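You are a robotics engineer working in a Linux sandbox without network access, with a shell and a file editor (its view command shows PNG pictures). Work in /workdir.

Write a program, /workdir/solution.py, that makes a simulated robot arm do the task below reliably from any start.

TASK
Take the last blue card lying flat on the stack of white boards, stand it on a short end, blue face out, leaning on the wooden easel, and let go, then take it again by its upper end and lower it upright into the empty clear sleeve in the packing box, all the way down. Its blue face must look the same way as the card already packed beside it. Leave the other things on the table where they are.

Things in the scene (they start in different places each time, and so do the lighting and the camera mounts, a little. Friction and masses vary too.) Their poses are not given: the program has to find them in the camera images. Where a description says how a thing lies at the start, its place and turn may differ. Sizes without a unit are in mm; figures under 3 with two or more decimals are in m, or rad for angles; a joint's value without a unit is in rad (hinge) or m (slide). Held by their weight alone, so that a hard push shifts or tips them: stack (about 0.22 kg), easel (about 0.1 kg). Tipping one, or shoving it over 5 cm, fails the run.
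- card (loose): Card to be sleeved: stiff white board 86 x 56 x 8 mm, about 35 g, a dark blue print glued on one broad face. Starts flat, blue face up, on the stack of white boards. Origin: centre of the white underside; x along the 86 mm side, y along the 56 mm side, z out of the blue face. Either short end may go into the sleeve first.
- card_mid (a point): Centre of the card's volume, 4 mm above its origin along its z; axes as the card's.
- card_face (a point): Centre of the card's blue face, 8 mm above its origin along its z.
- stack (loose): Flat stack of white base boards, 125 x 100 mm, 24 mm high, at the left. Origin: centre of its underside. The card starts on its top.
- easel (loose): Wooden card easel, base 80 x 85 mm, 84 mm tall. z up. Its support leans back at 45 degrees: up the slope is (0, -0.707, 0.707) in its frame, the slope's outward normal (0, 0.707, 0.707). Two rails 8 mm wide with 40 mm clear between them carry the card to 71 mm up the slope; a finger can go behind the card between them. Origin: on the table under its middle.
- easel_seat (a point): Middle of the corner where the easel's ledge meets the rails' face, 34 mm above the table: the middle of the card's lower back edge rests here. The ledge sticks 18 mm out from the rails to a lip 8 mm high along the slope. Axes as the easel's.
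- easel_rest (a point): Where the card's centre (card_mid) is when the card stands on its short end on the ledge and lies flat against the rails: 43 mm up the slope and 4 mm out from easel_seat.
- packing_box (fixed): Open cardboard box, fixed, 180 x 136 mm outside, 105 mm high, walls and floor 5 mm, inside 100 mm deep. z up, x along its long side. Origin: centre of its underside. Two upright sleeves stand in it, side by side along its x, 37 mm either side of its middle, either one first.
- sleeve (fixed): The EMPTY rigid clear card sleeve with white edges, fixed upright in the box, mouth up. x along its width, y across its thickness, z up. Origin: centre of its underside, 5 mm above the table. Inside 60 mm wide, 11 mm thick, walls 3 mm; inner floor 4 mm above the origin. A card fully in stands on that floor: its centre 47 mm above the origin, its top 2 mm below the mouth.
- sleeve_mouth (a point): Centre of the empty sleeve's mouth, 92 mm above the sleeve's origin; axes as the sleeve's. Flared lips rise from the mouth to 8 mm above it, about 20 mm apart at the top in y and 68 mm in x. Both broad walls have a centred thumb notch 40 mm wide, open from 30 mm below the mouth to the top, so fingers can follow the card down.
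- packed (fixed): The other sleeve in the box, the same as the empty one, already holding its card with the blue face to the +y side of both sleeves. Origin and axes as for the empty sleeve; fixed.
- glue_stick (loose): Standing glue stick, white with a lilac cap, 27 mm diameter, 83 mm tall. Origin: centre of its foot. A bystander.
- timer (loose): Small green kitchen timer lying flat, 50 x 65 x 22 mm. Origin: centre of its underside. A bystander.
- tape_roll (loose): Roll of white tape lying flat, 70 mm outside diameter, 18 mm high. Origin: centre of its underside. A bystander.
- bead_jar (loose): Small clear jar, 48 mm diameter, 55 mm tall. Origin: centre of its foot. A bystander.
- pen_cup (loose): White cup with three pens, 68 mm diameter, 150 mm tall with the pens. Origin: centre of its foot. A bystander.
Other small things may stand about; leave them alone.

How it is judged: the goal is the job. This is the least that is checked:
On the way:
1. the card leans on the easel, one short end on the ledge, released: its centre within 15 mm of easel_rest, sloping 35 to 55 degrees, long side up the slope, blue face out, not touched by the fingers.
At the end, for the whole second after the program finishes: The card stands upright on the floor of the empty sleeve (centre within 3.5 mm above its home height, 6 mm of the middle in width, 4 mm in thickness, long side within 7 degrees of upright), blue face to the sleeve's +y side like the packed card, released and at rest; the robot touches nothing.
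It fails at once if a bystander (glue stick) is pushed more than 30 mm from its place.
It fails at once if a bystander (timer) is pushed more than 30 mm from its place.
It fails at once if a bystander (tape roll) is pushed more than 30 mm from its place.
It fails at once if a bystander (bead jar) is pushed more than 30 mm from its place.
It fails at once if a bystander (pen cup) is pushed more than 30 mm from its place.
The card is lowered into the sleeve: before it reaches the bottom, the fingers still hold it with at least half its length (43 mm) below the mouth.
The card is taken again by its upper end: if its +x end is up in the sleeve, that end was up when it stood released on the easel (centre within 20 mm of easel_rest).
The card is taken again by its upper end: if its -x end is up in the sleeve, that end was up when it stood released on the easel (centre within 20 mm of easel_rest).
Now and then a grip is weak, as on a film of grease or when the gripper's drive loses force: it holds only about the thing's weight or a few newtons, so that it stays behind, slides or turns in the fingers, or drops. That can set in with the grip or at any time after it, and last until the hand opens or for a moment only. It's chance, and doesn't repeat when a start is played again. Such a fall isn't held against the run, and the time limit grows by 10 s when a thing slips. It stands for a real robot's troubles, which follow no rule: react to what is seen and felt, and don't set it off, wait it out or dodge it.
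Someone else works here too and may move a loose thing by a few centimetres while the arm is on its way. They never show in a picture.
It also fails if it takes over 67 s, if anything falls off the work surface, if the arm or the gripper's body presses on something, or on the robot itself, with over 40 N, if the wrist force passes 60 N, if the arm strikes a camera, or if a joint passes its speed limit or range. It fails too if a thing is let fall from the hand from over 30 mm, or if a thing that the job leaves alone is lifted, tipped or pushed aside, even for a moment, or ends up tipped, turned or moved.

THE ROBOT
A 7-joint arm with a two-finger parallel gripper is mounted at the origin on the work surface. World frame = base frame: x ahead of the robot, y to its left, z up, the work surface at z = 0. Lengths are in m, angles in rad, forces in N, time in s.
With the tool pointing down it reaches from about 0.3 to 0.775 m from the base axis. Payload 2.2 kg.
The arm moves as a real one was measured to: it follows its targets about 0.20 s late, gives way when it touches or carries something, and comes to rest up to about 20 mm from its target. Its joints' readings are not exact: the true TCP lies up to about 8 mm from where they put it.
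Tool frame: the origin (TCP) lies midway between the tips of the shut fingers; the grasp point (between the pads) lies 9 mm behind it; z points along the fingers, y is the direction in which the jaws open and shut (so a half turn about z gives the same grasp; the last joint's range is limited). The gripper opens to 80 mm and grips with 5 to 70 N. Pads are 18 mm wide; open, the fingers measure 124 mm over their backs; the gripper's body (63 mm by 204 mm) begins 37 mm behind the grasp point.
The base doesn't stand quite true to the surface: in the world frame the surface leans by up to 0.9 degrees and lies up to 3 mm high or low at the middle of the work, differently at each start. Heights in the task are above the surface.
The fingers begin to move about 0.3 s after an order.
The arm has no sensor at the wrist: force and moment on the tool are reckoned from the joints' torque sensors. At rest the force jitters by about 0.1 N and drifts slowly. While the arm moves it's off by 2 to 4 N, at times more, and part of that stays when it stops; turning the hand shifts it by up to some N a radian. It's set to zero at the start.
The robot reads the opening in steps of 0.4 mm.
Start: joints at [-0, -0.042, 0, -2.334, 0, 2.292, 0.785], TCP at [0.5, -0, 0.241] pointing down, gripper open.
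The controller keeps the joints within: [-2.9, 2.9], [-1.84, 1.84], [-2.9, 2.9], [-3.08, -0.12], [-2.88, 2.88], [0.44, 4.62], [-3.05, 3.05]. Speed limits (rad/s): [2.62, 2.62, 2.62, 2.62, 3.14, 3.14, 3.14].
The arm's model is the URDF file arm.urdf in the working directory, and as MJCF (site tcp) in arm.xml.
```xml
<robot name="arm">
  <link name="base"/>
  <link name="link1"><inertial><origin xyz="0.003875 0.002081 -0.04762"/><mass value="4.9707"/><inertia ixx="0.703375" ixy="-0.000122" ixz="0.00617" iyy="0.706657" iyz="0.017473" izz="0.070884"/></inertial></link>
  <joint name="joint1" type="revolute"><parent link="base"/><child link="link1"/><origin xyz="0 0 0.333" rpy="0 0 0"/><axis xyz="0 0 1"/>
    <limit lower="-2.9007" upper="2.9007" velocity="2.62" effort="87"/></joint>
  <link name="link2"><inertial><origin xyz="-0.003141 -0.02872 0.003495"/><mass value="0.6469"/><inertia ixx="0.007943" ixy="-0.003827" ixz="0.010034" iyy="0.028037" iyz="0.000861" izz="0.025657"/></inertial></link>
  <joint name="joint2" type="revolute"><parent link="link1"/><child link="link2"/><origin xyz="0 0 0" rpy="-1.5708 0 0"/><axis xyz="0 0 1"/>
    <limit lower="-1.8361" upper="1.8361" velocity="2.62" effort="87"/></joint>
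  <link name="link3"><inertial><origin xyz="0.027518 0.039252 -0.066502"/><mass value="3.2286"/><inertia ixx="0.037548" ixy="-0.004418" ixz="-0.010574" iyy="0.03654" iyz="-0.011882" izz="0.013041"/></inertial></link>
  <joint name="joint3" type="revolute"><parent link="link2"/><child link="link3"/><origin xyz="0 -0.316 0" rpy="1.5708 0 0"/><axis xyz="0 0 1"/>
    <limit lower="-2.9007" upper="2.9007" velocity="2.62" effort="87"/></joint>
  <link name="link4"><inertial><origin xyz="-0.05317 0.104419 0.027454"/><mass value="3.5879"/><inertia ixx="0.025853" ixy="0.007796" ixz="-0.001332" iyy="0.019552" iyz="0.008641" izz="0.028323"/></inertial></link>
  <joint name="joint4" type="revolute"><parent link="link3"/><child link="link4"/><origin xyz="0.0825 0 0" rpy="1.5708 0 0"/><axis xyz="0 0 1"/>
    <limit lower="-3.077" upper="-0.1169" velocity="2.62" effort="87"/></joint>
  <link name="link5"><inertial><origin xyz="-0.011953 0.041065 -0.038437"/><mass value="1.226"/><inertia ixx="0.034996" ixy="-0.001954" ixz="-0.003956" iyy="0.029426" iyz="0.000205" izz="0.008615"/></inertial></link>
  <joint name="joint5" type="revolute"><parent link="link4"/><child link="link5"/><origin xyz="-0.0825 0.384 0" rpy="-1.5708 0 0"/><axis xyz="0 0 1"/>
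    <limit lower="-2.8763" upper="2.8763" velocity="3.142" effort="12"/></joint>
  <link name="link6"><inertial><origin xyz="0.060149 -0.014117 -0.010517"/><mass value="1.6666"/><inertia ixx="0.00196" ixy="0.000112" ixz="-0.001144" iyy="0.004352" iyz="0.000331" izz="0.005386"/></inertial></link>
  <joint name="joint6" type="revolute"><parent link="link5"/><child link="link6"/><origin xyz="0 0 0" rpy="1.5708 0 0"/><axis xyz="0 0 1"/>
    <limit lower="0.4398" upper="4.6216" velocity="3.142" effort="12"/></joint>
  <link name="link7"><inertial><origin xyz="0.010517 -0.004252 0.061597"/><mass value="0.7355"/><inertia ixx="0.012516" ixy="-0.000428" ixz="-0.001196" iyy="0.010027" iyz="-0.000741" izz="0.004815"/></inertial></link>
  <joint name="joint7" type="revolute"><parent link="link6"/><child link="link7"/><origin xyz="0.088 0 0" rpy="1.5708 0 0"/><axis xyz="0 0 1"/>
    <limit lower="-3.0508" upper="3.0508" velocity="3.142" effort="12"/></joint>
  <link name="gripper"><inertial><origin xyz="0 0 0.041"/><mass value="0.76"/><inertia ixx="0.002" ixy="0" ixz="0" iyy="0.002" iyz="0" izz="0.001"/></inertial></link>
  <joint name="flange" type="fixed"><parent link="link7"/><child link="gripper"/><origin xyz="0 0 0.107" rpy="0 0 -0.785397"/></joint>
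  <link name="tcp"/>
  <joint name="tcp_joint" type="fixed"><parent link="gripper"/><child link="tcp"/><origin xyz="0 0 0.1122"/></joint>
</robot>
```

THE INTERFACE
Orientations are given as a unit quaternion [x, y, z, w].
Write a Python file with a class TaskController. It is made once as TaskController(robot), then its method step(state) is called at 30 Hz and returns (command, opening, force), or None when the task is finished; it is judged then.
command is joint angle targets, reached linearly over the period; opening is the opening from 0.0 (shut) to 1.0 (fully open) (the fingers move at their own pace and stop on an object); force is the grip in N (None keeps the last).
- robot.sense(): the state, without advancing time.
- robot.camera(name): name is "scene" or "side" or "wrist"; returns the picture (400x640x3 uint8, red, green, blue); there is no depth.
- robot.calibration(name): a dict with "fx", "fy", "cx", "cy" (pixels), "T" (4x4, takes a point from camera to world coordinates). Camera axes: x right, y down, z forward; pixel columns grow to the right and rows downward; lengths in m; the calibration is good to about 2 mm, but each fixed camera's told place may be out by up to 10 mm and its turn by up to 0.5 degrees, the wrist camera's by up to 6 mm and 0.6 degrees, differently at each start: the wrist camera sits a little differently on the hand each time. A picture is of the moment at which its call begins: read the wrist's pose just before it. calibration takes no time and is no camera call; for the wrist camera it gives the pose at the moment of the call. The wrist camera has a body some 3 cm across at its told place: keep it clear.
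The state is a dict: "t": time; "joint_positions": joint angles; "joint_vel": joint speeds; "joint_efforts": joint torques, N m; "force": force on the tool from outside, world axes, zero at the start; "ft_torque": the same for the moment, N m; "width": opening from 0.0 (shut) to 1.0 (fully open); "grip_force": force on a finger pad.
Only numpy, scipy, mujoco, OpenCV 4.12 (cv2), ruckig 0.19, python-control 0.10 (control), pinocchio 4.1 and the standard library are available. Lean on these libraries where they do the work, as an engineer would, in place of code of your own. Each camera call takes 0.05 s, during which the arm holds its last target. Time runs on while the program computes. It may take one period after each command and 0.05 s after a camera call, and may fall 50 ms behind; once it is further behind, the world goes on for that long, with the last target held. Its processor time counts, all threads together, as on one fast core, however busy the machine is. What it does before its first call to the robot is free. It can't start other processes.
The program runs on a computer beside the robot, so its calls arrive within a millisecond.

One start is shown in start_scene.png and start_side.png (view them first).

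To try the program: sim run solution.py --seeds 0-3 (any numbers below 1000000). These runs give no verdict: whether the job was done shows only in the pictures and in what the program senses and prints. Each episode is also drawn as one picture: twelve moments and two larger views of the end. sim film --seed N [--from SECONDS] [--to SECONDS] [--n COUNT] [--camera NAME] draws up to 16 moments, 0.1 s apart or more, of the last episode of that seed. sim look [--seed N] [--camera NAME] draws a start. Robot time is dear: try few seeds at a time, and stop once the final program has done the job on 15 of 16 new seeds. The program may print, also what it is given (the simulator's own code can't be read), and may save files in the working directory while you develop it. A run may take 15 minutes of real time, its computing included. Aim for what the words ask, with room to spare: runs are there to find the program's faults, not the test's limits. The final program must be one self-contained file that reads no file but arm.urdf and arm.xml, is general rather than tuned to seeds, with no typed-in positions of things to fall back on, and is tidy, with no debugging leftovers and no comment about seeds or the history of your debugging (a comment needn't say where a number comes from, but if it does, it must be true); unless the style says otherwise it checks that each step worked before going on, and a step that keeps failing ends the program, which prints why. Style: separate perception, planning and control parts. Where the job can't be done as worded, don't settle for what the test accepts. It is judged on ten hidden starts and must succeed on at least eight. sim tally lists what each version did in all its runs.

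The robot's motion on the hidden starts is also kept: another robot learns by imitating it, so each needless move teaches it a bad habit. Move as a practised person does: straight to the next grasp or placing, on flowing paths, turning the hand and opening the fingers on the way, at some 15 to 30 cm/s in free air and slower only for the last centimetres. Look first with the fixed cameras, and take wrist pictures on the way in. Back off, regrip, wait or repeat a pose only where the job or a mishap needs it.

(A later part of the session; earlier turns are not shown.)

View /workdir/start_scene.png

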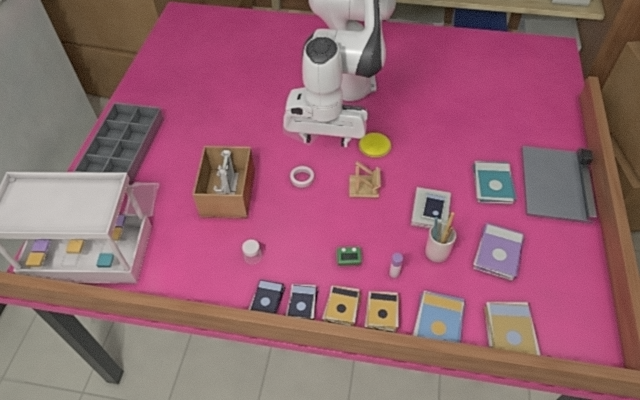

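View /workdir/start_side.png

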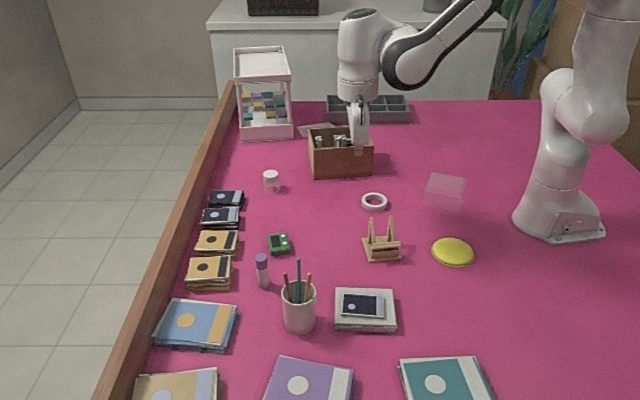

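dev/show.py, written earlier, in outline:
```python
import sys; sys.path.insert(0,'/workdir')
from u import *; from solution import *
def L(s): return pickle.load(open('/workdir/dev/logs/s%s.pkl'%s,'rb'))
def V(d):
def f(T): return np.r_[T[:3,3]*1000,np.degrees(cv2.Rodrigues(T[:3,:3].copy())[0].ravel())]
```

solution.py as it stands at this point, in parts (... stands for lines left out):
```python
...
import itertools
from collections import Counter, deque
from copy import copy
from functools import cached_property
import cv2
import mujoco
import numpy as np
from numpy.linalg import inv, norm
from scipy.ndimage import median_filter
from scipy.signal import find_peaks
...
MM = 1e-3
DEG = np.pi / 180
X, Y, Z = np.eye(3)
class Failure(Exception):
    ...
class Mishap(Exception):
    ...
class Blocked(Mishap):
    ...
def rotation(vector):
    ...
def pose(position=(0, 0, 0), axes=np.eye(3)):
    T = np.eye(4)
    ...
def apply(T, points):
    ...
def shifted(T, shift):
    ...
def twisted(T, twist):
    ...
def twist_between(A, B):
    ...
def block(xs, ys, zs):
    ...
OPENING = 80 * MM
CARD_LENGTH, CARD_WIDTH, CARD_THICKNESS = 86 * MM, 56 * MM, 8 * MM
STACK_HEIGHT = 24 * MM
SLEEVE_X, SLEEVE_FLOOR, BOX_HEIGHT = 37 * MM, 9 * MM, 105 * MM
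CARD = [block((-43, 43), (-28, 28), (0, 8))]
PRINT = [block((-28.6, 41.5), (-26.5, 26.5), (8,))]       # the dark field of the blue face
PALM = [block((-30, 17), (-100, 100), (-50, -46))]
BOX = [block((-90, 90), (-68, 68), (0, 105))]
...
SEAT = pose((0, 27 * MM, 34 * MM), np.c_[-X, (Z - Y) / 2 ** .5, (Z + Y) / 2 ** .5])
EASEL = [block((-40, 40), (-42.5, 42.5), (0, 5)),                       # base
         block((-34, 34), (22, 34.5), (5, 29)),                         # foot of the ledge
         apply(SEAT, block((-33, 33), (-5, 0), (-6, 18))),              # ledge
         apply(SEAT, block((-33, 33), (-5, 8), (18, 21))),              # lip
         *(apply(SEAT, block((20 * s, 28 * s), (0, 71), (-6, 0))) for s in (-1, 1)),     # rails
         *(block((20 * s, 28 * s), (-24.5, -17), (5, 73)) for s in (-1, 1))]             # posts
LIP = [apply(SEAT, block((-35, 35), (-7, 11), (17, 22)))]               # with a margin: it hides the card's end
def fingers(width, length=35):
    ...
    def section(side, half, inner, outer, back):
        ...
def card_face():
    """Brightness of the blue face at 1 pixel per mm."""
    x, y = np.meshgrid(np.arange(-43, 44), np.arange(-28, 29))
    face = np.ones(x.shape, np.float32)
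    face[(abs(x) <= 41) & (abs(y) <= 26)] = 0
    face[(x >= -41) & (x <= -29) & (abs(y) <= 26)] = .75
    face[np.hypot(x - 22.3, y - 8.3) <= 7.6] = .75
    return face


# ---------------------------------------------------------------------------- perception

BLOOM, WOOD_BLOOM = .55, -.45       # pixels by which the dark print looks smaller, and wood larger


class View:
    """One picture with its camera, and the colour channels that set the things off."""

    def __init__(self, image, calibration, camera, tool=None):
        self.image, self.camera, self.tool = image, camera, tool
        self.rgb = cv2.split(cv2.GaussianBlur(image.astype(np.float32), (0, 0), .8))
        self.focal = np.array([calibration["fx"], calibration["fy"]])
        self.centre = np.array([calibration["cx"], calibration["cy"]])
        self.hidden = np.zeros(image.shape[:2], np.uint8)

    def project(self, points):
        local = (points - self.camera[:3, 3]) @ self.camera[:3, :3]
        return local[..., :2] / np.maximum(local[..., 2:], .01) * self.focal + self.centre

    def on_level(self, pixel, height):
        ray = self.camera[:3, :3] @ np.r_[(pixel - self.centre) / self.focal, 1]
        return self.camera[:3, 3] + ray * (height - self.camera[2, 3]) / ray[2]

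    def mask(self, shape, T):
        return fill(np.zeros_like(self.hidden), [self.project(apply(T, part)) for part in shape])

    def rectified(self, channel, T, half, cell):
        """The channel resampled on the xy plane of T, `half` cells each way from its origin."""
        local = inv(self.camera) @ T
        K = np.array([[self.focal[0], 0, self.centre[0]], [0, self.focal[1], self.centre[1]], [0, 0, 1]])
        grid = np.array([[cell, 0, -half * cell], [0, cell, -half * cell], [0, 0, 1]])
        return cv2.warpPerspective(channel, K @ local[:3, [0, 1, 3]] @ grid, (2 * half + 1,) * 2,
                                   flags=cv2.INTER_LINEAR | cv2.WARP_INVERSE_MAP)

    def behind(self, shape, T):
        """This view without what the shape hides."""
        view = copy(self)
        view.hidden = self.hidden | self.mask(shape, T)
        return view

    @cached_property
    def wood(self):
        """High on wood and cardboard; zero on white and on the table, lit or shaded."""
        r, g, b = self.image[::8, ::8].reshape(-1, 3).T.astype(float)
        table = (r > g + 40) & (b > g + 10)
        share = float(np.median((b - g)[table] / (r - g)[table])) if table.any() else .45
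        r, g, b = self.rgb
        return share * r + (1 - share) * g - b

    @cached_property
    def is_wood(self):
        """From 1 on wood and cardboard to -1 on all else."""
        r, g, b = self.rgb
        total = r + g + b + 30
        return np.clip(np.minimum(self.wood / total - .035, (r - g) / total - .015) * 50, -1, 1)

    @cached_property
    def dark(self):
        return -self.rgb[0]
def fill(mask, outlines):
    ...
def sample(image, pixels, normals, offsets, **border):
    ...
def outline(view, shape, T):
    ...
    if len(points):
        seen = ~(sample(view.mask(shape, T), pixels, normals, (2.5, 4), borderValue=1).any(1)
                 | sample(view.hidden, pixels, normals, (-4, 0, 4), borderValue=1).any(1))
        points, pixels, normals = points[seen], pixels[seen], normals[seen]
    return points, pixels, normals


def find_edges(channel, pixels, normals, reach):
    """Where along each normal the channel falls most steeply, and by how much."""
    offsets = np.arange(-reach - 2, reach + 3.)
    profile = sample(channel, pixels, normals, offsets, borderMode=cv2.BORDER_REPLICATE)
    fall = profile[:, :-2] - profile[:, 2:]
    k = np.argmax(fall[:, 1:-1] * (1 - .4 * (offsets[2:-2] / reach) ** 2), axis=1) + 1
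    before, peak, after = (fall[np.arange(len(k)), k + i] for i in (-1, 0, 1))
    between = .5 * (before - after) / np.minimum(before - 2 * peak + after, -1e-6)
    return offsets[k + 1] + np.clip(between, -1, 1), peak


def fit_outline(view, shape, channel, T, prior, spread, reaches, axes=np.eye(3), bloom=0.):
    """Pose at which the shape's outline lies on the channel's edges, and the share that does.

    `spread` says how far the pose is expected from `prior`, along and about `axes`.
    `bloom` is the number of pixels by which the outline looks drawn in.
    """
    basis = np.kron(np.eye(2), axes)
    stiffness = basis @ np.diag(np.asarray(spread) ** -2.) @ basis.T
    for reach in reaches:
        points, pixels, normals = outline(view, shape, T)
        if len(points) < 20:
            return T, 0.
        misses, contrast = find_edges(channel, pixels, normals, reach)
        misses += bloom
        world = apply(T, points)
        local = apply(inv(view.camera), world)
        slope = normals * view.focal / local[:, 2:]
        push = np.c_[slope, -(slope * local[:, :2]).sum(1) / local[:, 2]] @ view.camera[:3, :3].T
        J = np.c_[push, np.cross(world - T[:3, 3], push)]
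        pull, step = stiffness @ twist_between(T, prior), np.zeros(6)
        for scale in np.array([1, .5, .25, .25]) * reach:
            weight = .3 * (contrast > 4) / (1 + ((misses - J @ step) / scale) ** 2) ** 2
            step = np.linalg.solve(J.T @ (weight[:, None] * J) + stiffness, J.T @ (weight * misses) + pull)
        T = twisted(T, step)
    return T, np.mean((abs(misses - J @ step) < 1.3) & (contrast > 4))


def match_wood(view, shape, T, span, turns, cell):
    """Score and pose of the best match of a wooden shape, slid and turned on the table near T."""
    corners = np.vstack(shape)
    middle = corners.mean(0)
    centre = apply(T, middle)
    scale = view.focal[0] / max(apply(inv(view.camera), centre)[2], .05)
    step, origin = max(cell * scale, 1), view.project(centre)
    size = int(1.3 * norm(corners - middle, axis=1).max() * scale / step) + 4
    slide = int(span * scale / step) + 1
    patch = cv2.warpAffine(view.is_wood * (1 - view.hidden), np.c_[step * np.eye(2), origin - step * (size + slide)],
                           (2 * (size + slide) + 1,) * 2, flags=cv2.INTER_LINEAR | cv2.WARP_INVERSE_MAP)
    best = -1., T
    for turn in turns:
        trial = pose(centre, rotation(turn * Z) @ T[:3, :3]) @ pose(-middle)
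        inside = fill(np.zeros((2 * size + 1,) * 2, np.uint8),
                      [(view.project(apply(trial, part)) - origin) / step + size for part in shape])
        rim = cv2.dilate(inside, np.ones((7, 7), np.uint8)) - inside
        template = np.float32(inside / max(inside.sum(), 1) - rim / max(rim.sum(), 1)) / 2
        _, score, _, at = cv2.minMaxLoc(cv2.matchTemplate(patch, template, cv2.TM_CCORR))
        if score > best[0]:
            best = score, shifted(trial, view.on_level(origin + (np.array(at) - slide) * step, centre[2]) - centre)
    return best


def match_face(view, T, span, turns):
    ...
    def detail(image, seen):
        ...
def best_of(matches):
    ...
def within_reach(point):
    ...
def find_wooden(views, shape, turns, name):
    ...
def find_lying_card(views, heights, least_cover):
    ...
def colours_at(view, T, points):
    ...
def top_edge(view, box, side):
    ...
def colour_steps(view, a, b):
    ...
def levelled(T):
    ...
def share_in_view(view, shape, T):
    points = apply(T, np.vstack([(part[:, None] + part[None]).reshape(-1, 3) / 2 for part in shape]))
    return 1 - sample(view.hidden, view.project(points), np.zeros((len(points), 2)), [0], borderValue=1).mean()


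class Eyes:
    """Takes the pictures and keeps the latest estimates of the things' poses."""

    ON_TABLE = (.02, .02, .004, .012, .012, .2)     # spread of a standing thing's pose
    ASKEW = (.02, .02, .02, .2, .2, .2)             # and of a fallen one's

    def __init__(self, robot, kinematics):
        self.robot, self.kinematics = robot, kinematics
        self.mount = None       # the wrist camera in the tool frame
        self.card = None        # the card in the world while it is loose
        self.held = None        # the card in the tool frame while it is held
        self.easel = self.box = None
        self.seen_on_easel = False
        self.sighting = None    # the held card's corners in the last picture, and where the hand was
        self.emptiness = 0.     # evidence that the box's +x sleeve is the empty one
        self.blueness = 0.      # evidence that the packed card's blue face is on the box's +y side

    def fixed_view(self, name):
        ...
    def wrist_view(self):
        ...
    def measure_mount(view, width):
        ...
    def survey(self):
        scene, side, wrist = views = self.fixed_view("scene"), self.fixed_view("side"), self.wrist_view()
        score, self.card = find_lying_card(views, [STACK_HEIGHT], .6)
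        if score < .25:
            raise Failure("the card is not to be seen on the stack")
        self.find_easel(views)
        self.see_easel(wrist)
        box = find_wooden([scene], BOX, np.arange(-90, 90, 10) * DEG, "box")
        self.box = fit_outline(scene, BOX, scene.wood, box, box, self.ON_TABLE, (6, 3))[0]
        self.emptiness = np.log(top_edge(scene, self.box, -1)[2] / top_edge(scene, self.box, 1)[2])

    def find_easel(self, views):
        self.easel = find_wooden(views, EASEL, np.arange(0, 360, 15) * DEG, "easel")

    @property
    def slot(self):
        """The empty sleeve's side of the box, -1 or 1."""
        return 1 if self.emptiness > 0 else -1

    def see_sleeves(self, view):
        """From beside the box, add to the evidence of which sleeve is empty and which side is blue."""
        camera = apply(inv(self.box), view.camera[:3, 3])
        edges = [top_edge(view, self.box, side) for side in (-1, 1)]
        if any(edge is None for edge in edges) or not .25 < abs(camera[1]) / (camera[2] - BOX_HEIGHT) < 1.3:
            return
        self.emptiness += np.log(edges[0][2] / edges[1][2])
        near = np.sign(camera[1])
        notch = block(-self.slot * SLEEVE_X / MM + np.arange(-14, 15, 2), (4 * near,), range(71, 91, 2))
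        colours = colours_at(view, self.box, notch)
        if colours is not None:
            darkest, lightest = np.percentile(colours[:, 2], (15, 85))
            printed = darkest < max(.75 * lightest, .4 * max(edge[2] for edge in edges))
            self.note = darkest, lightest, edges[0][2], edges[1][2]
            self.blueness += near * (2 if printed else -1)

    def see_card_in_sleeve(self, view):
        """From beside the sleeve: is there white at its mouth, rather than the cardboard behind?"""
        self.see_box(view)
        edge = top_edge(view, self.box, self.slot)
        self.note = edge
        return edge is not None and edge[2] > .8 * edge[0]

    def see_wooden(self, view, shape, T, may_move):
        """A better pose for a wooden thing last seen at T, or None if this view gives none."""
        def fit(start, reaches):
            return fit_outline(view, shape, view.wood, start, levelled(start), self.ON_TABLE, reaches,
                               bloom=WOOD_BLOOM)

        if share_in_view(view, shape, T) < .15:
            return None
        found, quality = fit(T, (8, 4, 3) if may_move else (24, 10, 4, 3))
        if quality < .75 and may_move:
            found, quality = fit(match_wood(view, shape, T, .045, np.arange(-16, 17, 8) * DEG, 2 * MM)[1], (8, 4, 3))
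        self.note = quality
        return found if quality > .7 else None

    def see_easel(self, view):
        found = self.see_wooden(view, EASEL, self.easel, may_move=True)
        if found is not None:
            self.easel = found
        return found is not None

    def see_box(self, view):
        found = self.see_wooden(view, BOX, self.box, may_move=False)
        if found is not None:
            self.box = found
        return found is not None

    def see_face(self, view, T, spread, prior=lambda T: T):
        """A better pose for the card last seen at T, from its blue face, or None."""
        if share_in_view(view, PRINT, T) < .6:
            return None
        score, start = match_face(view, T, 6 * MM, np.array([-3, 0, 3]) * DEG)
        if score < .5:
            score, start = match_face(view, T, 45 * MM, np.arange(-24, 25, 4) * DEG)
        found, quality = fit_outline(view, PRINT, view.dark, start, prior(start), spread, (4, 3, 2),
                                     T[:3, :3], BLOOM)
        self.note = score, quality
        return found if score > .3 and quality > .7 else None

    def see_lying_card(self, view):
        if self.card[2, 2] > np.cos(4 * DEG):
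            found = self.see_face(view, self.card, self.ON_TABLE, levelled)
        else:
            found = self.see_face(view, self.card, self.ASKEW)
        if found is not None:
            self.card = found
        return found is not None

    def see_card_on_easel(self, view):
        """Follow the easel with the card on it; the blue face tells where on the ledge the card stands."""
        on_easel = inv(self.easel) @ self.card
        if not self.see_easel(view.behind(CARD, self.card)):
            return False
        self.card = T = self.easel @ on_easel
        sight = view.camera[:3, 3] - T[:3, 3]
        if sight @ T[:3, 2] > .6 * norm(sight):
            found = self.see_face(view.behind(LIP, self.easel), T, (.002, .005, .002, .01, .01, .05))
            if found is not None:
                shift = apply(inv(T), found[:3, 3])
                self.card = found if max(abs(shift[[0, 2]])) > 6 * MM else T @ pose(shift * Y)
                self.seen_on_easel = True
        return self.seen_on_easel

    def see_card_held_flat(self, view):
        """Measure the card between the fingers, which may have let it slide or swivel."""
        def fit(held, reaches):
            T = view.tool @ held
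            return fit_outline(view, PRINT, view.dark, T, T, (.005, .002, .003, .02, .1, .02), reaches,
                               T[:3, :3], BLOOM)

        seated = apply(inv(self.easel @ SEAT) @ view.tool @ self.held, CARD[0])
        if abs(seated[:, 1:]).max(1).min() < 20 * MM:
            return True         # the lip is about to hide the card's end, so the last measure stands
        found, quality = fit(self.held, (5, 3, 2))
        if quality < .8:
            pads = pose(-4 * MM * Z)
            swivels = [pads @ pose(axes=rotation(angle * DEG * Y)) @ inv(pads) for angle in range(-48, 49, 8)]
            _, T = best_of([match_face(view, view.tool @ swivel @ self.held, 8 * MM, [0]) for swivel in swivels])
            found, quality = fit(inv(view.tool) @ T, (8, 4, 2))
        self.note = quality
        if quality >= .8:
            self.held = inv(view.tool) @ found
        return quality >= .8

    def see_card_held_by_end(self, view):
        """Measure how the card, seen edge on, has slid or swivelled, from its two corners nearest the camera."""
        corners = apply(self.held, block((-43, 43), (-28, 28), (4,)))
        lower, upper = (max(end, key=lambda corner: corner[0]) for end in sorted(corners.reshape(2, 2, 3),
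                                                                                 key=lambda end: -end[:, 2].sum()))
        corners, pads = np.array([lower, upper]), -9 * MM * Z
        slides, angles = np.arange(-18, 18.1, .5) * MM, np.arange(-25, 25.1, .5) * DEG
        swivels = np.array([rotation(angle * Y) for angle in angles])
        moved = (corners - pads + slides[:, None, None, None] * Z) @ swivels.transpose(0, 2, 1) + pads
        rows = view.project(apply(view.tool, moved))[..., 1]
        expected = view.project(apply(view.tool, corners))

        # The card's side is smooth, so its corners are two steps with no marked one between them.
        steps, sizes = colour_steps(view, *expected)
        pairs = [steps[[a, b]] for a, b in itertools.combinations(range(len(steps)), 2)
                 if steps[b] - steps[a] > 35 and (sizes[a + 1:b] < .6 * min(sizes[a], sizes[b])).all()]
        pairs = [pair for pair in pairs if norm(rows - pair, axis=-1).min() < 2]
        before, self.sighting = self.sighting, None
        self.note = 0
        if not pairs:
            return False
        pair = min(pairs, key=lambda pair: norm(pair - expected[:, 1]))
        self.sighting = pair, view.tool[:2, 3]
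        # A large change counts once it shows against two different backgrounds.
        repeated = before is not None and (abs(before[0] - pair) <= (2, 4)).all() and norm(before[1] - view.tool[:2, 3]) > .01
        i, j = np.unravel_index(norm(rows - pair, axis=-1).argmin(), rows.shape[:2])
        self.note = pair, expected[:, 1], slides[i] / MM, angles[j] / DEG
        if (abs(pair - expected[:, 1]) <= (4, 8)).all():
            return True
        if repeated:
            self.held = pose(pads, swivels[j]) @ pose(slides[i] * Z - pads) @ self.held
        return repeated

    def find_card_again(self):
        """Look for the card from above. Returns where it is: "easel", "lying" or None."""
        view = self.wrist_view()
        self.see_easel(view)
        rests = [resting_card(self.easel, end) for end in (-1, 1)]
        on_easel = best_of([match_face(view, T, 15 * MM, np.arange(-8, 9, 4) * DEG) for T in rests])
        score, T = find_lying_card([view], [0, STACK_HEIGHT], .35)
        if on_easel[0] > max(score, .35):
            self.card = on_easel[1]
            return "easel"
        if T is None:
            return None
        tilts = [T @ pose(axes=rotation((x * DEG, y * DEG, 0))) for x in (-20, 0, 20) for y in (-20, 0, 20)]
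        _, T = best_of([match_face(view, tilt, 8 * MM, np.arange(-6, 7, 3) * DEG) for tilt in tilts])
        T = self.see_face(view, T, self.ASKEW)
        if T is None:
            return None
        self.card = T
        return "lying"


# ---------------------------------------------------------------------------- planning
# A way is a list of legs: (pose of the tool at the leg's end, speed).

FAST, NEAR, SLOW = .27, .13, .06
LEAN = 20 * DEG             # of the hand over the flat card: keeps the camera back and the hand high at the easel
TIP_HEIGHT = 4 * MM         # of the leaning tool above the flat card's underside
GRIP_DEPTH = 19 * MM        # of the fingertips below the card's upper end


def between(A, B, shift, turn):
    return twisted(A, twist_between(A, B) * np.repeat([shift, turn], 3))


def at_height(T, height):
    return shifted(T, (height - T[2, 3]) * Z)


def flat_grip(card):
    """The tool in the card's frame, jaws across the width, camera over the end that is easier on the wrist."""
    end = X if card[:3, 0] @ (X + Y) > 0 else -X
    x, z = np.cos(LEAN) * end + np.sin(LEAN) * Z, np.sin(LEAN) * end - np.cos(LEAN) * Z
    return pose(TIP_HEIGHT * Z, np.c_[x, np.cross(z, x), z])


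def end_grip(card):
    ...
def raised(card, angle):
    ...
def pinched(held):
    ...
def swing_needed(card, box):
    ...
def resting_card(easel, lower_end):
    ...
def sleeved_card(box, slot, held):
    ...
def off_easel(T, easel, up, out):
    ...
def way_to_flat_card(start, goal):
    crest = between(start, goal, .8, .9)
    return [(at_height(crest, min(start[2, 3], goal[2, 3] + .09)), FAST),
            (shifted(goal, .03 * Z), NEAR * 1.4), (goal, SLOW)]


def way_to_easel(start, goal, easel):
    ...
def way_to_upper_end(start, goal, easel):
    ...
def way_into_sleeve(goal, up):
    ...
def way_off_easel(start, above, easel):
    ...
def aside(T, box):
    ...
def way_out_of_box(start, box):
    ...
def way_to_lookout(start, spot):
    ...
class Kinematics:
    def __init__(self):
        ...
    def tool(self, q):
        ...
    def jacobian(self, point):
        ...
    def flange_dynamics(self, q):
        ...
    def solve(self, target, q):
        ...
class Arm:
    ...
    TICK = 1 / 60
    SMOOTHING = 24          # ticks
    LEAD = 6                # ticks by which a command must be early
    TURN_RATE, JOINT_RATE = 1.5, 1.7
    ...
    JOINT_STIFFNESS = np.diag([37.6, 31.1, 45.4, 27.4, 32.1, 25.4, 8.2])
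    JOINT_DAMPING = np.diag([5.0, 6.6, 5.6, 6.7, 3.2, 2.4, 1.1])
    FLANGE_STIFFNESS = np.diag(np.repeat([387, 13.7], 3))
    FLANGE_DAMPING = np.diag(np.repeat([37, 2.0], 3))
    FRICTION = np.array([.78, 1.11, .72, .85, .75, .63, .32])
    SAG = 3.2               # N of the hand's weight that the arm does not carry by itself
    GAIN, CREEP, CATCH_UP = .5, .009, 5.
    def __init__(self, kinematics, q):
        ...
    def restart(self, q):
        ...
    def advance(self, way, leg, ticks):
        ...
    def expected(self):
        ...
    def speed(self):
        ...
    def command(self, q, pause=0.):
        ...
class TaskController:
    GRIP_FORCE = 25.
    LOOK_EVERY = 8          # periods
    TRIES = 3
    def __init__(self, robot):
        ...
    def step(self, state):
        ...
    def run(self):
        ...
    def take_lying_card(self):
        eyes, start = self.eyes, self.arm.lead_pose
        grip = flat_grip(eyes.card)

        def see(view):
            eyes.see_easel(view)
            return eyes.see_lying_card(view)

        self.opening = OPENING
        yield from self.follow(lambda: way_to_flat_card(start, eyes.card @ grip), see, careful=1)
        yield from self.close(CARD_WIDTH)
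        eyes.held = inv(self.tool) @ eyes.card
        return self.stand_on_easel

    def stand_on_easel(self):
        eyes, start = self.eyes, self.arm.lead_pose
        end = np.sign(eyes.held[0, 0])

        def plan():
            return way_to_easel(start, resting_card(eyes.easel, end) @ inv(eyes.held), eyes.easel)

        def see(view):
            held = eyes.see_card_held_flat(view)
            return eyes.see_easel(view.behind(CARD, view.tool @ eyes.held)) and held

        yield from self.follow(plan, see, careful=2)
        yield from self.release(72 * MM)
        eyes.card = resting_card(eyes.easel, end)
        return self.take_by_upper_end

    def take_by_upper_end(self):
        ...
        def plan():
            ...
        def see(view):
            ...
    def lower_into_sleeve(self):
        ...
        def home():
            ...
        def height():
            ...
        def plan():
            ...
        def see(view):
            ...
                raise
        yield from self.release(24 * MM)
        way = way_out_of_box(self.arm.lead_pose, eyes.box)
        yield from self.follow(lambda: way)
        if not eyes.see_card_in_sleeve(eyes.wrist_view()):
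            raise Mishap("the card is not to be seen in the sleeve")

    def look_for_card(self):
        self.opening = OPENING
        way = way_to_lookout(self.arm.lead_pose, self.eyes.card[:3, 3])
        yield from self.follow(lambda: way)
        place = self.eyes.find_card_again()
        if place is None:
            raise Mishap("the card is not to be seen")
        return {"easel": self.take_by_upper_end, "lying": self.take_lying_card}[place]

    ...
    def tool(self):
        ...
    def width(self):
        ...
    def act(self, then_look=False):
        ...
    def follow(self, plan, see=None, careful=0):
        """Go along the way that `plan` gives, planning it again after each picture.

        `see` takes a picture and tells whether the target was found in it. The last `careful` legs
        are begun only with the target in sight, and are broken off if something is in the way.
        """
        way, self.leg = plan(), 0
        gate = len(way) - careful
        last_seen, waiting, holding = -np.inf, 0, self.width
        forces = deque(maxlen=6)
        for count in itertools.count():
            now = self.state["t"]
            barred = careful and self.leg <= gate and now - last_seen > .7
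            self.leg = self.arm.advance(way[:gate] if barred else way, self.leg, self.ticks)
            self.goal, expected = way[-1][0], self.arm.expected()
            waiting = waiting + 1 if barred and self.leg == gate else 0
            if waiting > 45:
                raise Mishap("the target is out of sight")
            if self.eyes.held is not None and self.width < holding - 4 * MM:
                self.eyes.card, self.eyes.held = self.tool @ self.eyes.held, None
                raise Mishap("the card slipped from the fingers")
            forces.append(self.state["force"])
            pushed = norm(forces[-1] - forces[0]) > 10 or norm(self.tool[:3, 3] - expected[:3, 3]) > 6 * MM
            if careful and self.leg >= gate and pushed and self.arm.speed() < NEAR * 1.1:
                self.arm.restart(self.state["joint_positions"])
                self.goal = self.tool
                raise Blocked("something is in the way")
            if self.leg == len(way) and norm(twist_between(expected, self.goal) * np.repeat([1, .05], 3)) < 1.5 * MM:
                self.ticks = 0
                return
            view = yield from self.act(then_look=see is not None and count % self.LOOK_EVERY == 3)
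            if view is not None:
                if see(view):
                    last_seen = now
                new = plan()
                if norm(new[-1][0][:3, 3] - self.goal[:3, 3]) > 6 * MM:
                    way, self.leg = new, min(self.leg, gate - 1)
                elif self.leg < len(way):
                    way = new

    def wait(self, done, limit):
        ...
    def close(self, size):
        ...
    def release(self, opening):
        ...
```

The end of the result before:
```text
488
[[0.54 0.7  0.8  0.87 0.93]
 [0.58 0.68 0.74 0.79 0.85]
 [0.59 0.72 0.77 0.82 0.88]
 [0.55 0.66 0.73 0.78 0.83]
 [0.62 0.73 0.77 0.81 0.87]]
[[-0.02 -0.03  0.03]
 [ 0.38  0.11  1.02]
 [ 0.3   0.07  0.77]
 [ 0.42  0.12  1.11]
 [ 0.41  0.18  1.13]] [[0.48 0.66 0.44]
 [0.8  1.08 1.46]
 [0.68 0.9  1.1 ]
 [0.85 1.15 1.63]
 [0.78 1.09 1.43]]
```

```bash
cd /workdir; python - <<'E'
s=open('solution.py').read()
def cut(a,b,new):
    global s
    i=s.index(a); j=s.index(b,i) if b else len(s); s=s[:i]+new+s[j:]
def rep(a,b):
    global s
    assert a in s,a
    s=s.replace(a,b)
cut('def find_edges','def fit_outline','''def find_edges(channel, pixels, normals, reach, innermost):
    """Where along each normal the channel falls most steeply, or first falls markedly, and by how much."""
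    offsets = np.arange(-reach - 2, reach + 3.)
    profile = sample(channel, pixels, normals, offsets, borderMode=cv2.BORDER_REPLICATE)
    fall = profile[:, :-2] - profile[:, 2:]
    merit = fall[:, 1:-1] * (1 - .4 * (offsets[2:-2] / reach) ** 2)
    if innermost:
        merit = (fall[:, 1:-1] >= fall[:, 2:]) & (merit >= .3 * merit.max(1, keepdims=True))
    k = merit.argmax(1) + 1
    before, peak, after = (fall[np.arange(len(k)), k + i] for i in (-1, 0, 1))
    between = .5 * (before - after) / np.minimum(before - 2 * peak + after, -1e-6)
    return offsets[k + 1] + np.clip(between, -1, 1), peak


''')
rep("axes=np.eye(3), bloom=0.):","axes=np.eye(3), bloom=0., innermost=False):")
rep("find_edges(channel, pixels, normals, reach)\n","find_edges(channel, pixels, normals, reach, innermost)\n")
cut("BLOOM, WOOD_BLOOM","class View","")
rep("def match_wood",'''def fit_wood(view, shape, T, reaches):
    return fit_outline(view, shape, view.wood, T, levelled(T), ON_TABLE, reaches, bloom=-.45)


def fit_print(view, T, prior, spread, reaches):
    return fit_outline(view, PRINT, -view.rgb[0], T, prior, spread, reaches, T[:3, :3], bloom=.55, innermost=True)


def match_wood''')
rep('''
    @cached_property
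    def dark(self):
        return -self.rgb[0]
''','')
cut("    ON_TABLE = (","    def __init__(self, robot, kinematics)","")
s=s.replace("self.ON_TABLE","ON_TABLE").replace("self.ASKEW","ASKEW")
rep("class View:","""ON_TABLE = (.02, .02, .004, .012, .012, .2)     # spread of the pose of a thing that rests level
ASKEW = (.02, .02, .02, .2, .2, .2)             # and of one that has fallen


class View:""")
rep("fit_outline(scene, BOX, scene.wood, box, box, ON_TABLE, (6, 3))[0]","fit_wood(scene, BOX, box, (6, 3))[0]")
cut('    def see_sleeves','    def see_card_in_sleeve','''    def see_sleeves(self, view):
        """From beside the box, weigh which sleeve is empty and see whether the packed card shows its print."""
        camera = apply(inv(self.box), view.camera[:3, 3])
        edges = [top_edge(view, self.box, side) for side in (-1, 1)]
        if any(edge is None for edge in edges) or not .25 < abs(camera[1]) / (camera[2] - BOX_HEIGHT) < 1.3:
            return
        self.emptiness += np.log(edges[0][2] / edges[1][2])
        near = int(np.sign(camera[1]))
        notch = block(-self.slot * SLEEVE_X / MM + np.arange(-14, 15, 2), (4 * near,), range(71, 91, 2))
        colours = colours_at(view, self.box, notch)
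        if colours is not None and not self.blue_side:
            darkest, lightest = np.percentile(colours[:, 2], (15, 85))
            self.note = darkest, lightest, edges[0][2], edges[1][2]
            if darkest < max(.75 * lightest, .4 * max(edge[2] for edge in edges)):
                self.blue_side = near

''')
rep("        self.blueness = 0.      # evidence that the packed card's blue face is on the box's +y side\n","        self.blue_side = 0      # the side of the box, -1 or 1 along its y, that the packed card faces; 0 until seen\n")
cut('    def see_wooden','    def see_card_on_easel','''    def see_easel(self, view):
        if share_in_view(view, EASEL, self.easel) < .15:
            return False
        found, quality = fit_wood(view, EASEL, self.easel, (8, 4, 3))
        if quality < .8:
            _, moved = match_wood(view, EASEL, self.easel, .045, np.arange(-16, 17, 8) * DEG, 2 * MM)
            moved, moved_quality = fit_wood(view, EASEL, moved, (8, 4, 3))
            if moved_quality > quality + .08:
                found, quality = moved, moved_quality
        self.note = quality
        if quality > .62:
            self.easel = found
        return quality > .62

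    def see_box(self, view):
        if share_in_view(view, BOX, self.box) < .15:
            return False
        found, quality = fit_wood(view, BOX, self.box, (24, 10, 4, 3))
        self.note = quality
        if quality > .7:
            self.box = found
        return quality > .7

    def see_lying_card(self, view):
        """Follow the card by its blue face, trying it both ways round."""
        if share_in_view(view, PRINT, self.card) < .6:
            return False
        either_way = self.card, self.card @ pose((13 * MM, 0, 0), rotation(np.pi * Z))
        score, T = best_of([match_face(view, T, 6 * MM, np.array([-3, 0, 3]) * DEG) for T in either_way])
        if score < .55:
            score, T = best_of([match_face(view, T, 45 * MM, np.arange(-20, 21, 4) * DEG) for T in either_way])
        prior, spread = (levelled(T), ON_TABLE) if T[2, 2] > np.cos(4 * DEG) else (T, ASKEW)
        found, quality = fit_print(view, T, prior, spread, (4, 3, 2))
        self.note = score, quality
        seen = score > .3 and quality > .7
        if seen:
            self.card = found
        return seen

''')
cut("        if sight @ T[:3, 2] > .6","    def see_card_held_by_end",'''        if sight @ T[:3, 2] > .6 * norm(sight):
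            view = view.behind(LIP, self.easel)
            score, start = match_face(view, T, 14 * MM, np.array([-3, 0, 3]) * DEG)
            found, quality = fit_print(view, start, start, (.002, .005, .002, .01, .01, .05), (4, 3, 2))
            self.note = score, quality
            if score > .3 and quality > .7:
                shift = apply(inv(T), found[:3, 3])
                self.card = found if max(abs(shift[[0, 2]])) > 6 * MM else T @ pose(shift * Y)
                self.seen_on_easel = True
        return self.seen_on_easel

    def see_card_held_flat(self, view):
        """Measure the card between the fingers, which may have let it slide or swivel."""
        T, spread = view.tool @ self.held, (.005, .002, .002, .02, .1, .02)
        if abs(apply(inv(self.easel @ SEAT) @ T, CARD[0])[:, 1:]).max(1).min() < 20 * MM:
            return True         # the lip is about to hide the card's end, so the last measure stands
        found, quality = fit_print(view, T, T, spread, (5, 3, 2))
        if quality < .8:
            pads = view.tool @ pose(-4 * MM * Z)
            swivels = [pads @ pose(axes=rotation(angle * DEG * Y)) @ inv(pads) for angle in range(-48, 49, 8)]
            _, T = best_of([match_face(view, swivel @ T, 8 * MM, [0]) for swivel in swivels])
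            found, quality = fit_print(view, T, T, spread, (8, 4, 2))
        self.note = quality
        if quality >= .8:
            self.held = inv(view.tool) @ found
        return quality >= .8

''')
cut('    def find_card_again','# ---------------------------------------------------------------------------- planning','''    def find_card_again(self):
        """Look for the card from above. Returns where it is: "sleeve", "easel", "lying" or None."""
        view = self.wrist_view()
        self.see_easel(view)
        rests = [resting_card(self.easel, end) for end in (-1, 1)]
        easel_score, on_easel = best_of([match_face(view, T, 14 * MM, np.arange(-8, 9, 4) * DEG) for T in rests])
        score, T = find_lying_card([view], [0, STACK_HEIGHT], .35)
        self.note = easel_score, score
        if easel_score > max(score, .4):
            self.card = on_easel
            return "easel"
        if T is not None:
            tilts = [T @ pose(axes=rotation((x * DEG, y * DEG, 0))) for x in (-20, 0, 20) for y in (-20, 0, 20)]
            score, T = best_of([match_face(view, tilt, 8 * MM, np.arange(-6, 7, 3) * DEG) for tilt in tilts])
            T, quality = fit_print(view, T, T, ASKEW, (8, 4, 2))
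            if score > .35 and quality > .7:
                self.card = T
                return "lying"
        return "sleeve" if self.see_card_in_sleeve(view) else None


''')
rep('''        self.see_box(view)
        edge = top_edge(view, self.box, self.slot)
        self.note = edge
        return edge is not None and edge[2] > .8 * edge[0]
''','''        edge = top_edge(view, self.box, self.slot) if self.see_box(view) else None
        camera = apply(inv(self.box), view.camera[:3, 3])
        self.note = edge
        return edge is not None and abs(camera[1]) > .35 * (camera[2] - BOX_HEIGHT) and edge[2] > .8 * edge[0]
''')
rep("TIP_HEIGHT = 4 * MM         #","TIP_HEIGHT = 5.3 * MM       #")
rep("(shifted(goal, .03 * Z), NEAR * 1.4), (goal, SLOW)]","(shifted(goal, .03 * Z), NEAR * 1.4), (shifted(goal, .006 * Z), SLOW * 1.2), (goal, SLOW * .6)]")
rep("        grip = flat_grip(eyes.card)\n","")
rep("way_to_flat_card(start, eyes.card @ grip), see, careful=1)","way_to_flat_card(start, eyes.card @ flat_grip(eyes.card, heading)),\n                               see, careful=2)")
rep("        eyes, start = self.eyes, self.arm.lead_pose\n\n        def see(view):\n            eyes.see_easel(view)","        eyes, start = self.eyes, self.arm.lead_pose\n        heading = camera_end(eyes.card)\n\n        def see(view):\n            eyes.see_easel(view)")
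cut("def flat_grip","    x, z = np.cos(LEAN)",'''def camera_end(card):
    """Direction of the lying card's end that is the easier one for the wrist to have the camera over."""
    return card[:3, 0] * np.sign(card[:3, 0] @ (X + Y))


def flat_grip(card, heading):
    """The tool in the card's frame, jaws across the width, camera over the end that points along `heading`."""
    end = X * np.sign(card[:3, 0] @ heading)
''')
rep("""                self.arm.restart(self.state["joint_positions"])
                self.goal = self.tool
                raise Blocked("something is in the way")
""","""                short = norm(self.tool[:3, 3] - self.goal[:3, 3])
                self.arm.restart(self.state["joint_positions"])
                self.goal = self.tool
                if short < 3 * MM:
                    return
                raise Blocked("something is in the way")
""")
rep('''    def look_for_card(self):''','''    def look_for_card(self):''')
open('solution.py','w').write(s)
E
sed -i "s/'blueness'/'blue_side'/" dev/wrap.py dev/sum.py
cat > dev/z7.py <<'E'
from show import *
for s in range(7,31):
    G=L(s); E=Eyes(None,None); out=[]; first=True; H=[]
    for c in G['calls']:
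        v=G['views'][c['v']]
        if c['n']=='see_lying_card':
            if first: E.card=c['before']['card']; first=False
            E.note=None; r=E.see_lying_card(V(v)); out.append('-' if E.note is None else '%.2f/%.2f z%.0f'%(*E.note,E.card[2,3]*1000))
        if c['n']=='see_card_held_flat':
            if E.held is None: E.held=inv(c['before']['card'])@E.card; E.held=c['before']['held']@E.held
            E.easel=c['easel']; E.see_card_held_flat(V(v)); H.append(np.r_[f(E.held)[:3],np.degrees(np.arcsin(E.held[2,0]))])
    print(s,' '.join(out[:7]),'| held range',np.ptp(H,axis=0),np.median(H,0))
E
python dev/z7.py
```

```text
7 0.75/1.00 z21 0.80/1.00 z22 0.78/1.00 z25 0.75/1.00 z27 0.84/1.00 z28 0.84/1.00 z28 0.67/1.00 z28 | held range [0.3 0.1 0.2 0.6] [-14.6  -0.2  -1.3  19.7]
8 0.40/0.86 z24 0.59/0.77 z21 0.82/1.00 z20 0.81/1.00 z22 0.86/1.00 z23 0.86/0.94 z24 0.82/0.95 z25 | held range [0.2 0.1 0.5 0.9] [-2.1 -0.   4.3 19.3]
9 0.37/0.73 z22 0.50/0.70 z22 0.53/0.97 z22 0.62/1.00 z23 0.81/1.00 z23 0.80/1.00 z23 0.79/1.00 z24 | held range [0.4 0.1 0.4 1.4] [-1.6 -0.2  3.7 19.8]
10 0.71/1.00 z23 0.77/1.00 z23 0.76/1.00 z26 0.72/1.00 z29 0.76/0.96 z29 0.85/0.97 z29 0.81/0.97 z29 | held range [0.2 0.1 0.1 0.3] [-2.3 -0.3  4.1 20.7]
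11 0.46/0.64 z24 0.33/0.50 z24 0.41/0.69 z24 0.46/0.84 z19 0.84/1.00 z17 0.82/1.00 z19 0.64/1.00 z19 | held range [0.5 0.2 0.4 0.7] [-13.6   0.2  -1.3  19.8]
12 0.55/0.67 z24 0.63/1.00 z19 0.75/1.00 z18 0.67/1.00 z21 0.91/1.00 z21 0.85/1.00 z21 0.82/1.00 z21 | held range [0.3 0.2 0.6 1.1] [-2.1 -0.1  4.  19.3]
13 - - 0.49/1.00 z24 0.63/1.00 z27 0.43/0.92 z28 0.66/1.00 z28 0.75/1.00 z27 | held range [0.4 0.2 0.6 1.2] [-0.7  0.   4.1 19.8]
14 0.58/0.98 z19 0.77/1.00 z18 0.83/1.00 z19 0.90/1.00 z21 0.88/1.00 z22 0.84/1.00 z22 | held range [0.3 0.1 0.1 0.5] [-2.2  0.1  4.4 19. ]
15 0.71/1.00 z20 0.69/1.00 z15 0.70/1.00 z16 0.59/0.86 z11 0.36/0.85 z20 0.71/0.97 z23 0.85/0.96 z24 | held range [0.5 0.3 0.5 1. ] [-2.2 -0.3  4.6 19.7]
16 0.52/0.77 z21 0.76/1.00 z20 0.82/1.00 z20 0.76/1.00 z24 0.82/1.00 z25 0.82/1.00 z26 0.68/1.00 z26 | held range [0.4 0.1 0.3 0.6] [-13.4  -0.1   0.1  19.6]
17 0.62/1.00 z23 0.75/1.00 z23 0.61/1.00 z27 0.60/1.00 z30 0.80/1.00 z29 0.83/1.00 z29 0.81/1.00 z29 | held range [0.4 0.3 0.2 0.5] [-2.2 -0.2  3.9 20.1]
18 0.64/1.00 z20 0.77/1.00 z18 0.78/1.00 z20 0.73/1.00 z22 0.79/1.00 z24 0.83/1.00 z25 0.78/1.00 z25 | held range [0.2 0.2 0.7 1.2] [-2.2  0.   4.3 19.6]
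19 0.39/1.00 z23 0.63/0.94 z20 0.68/1.00 z20 0.63/0.89 z17 0.48/1.00 z24 0.82/0.76 z23 0.80/1.00 z26 | held range [0.4 0.1 0.3 1.1] [-1.7 -0.   3.6 19.3]
20 0.55/0.82 z21 0.67/1.00 z18 0.83/1.00 z19 0.84/1.00 z21 0.91/1.00 z22 0.81/1.00 z22 0.83/0.97 z22 | held range [0.3 0.2 0.3 0.4] [-1.3 -0.   3.7 20.5]
21 - - 0.72/1.00 z21 0.82/1.00 z22 0.74/1.00 z23 0.85/1.00 z24 0.76/1.00 z24 | held range [0.2 0.2 0.2 0.5] [-14.8  -0.2  -0.1  19.8]
22 - 0.45/0.75 z21 0.74/1.00 z18 0.85/1.00 z19 0.89/1.00 z21 0.91/1.00 z21 0.85/1.00 z22 | held range [0.2 0.1 0.1 0.3] [-3.1 -0.5  4.4 20.3]
23 0.53/0.80 z20 0.69/1.00 z17 0.81/1.00 z19 0.75/1.00 z22 0.87/1.00 z23 0.90/1.00 z24 0.83/1.00 z24 | held range [0.3 0.2 0.3 0.7] [-2.5  0.2  4.2 19.5]
24 0.64/1.00 z21 0.76/1.00 z20 0.64/1.00 z23 0.72/1.00 z25 0.85/1.00 z25 0.78/0.99 z25 0.74/1.00 z25 | held range [0.4 0.1 0.2 0.5] [-1.7 -0.4  4.2 19.4]
25 0.69/1.00 z20 0.82/1.00 z20 0.83/1.00 z22 0.86/1.00 z24 0.84/1.00 z24 0.78/1.00 z24 0.74/1.00 z24 | held range [0.3 0.2 0.4 0.6] [-2.8 -0.1  4.5 20. ]
26 0.52/0.87 z20 0.58/0.83 z15 0.75/1.00 z13 0.68/0.79 z8 0.37/0.79 z15 0.54/0.84 z20 0.77/0.81 z22 | held range [0.1 0.2 0.6 1.3] [-2.  -0.   4.6 19.9]
27 - 0.57/1.00 z22 0.77/1.00 z24 0.79/1.00 z27 0.75/1.00 z28 0.83/1.00 z28 0.84/1.00 z29 | held range [0.4 0.1 0.1 0.4] [-2.8 -0.   4.5 19.2]
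28 - 0.65/1.00 z22 0.84/1.00 z22 0.81/1.00 z25 0.87/1.00 z26 0.87/1.00 z27 0.85/1.00 z27 | held range [0.3 0.2 0.3 0.6] [-2.7 -0.   4.4 18.8]
29 0.38/0.45 z24 0.37/0.51 z24 0.48/0.69 z24 0.54/0.93 z19 0.79/0.98 z18 0.80/1.00 z19 0.78/1.00 z20 | held range [0.2 0.2 0.2 0.8] [-1.4 -0.4  3.8 19.8]
30 0.47/0.53 z24 0.45/0.46 z24 0.50/0.96 z17 0.68/0.91 z15 0.84/1.00 z17 0.81/1.00 z18 0.82/1.00 z19 | held range [0.3 0.1 0.5 0.9] [-2.2 -0.1  3.3 19.8]
```

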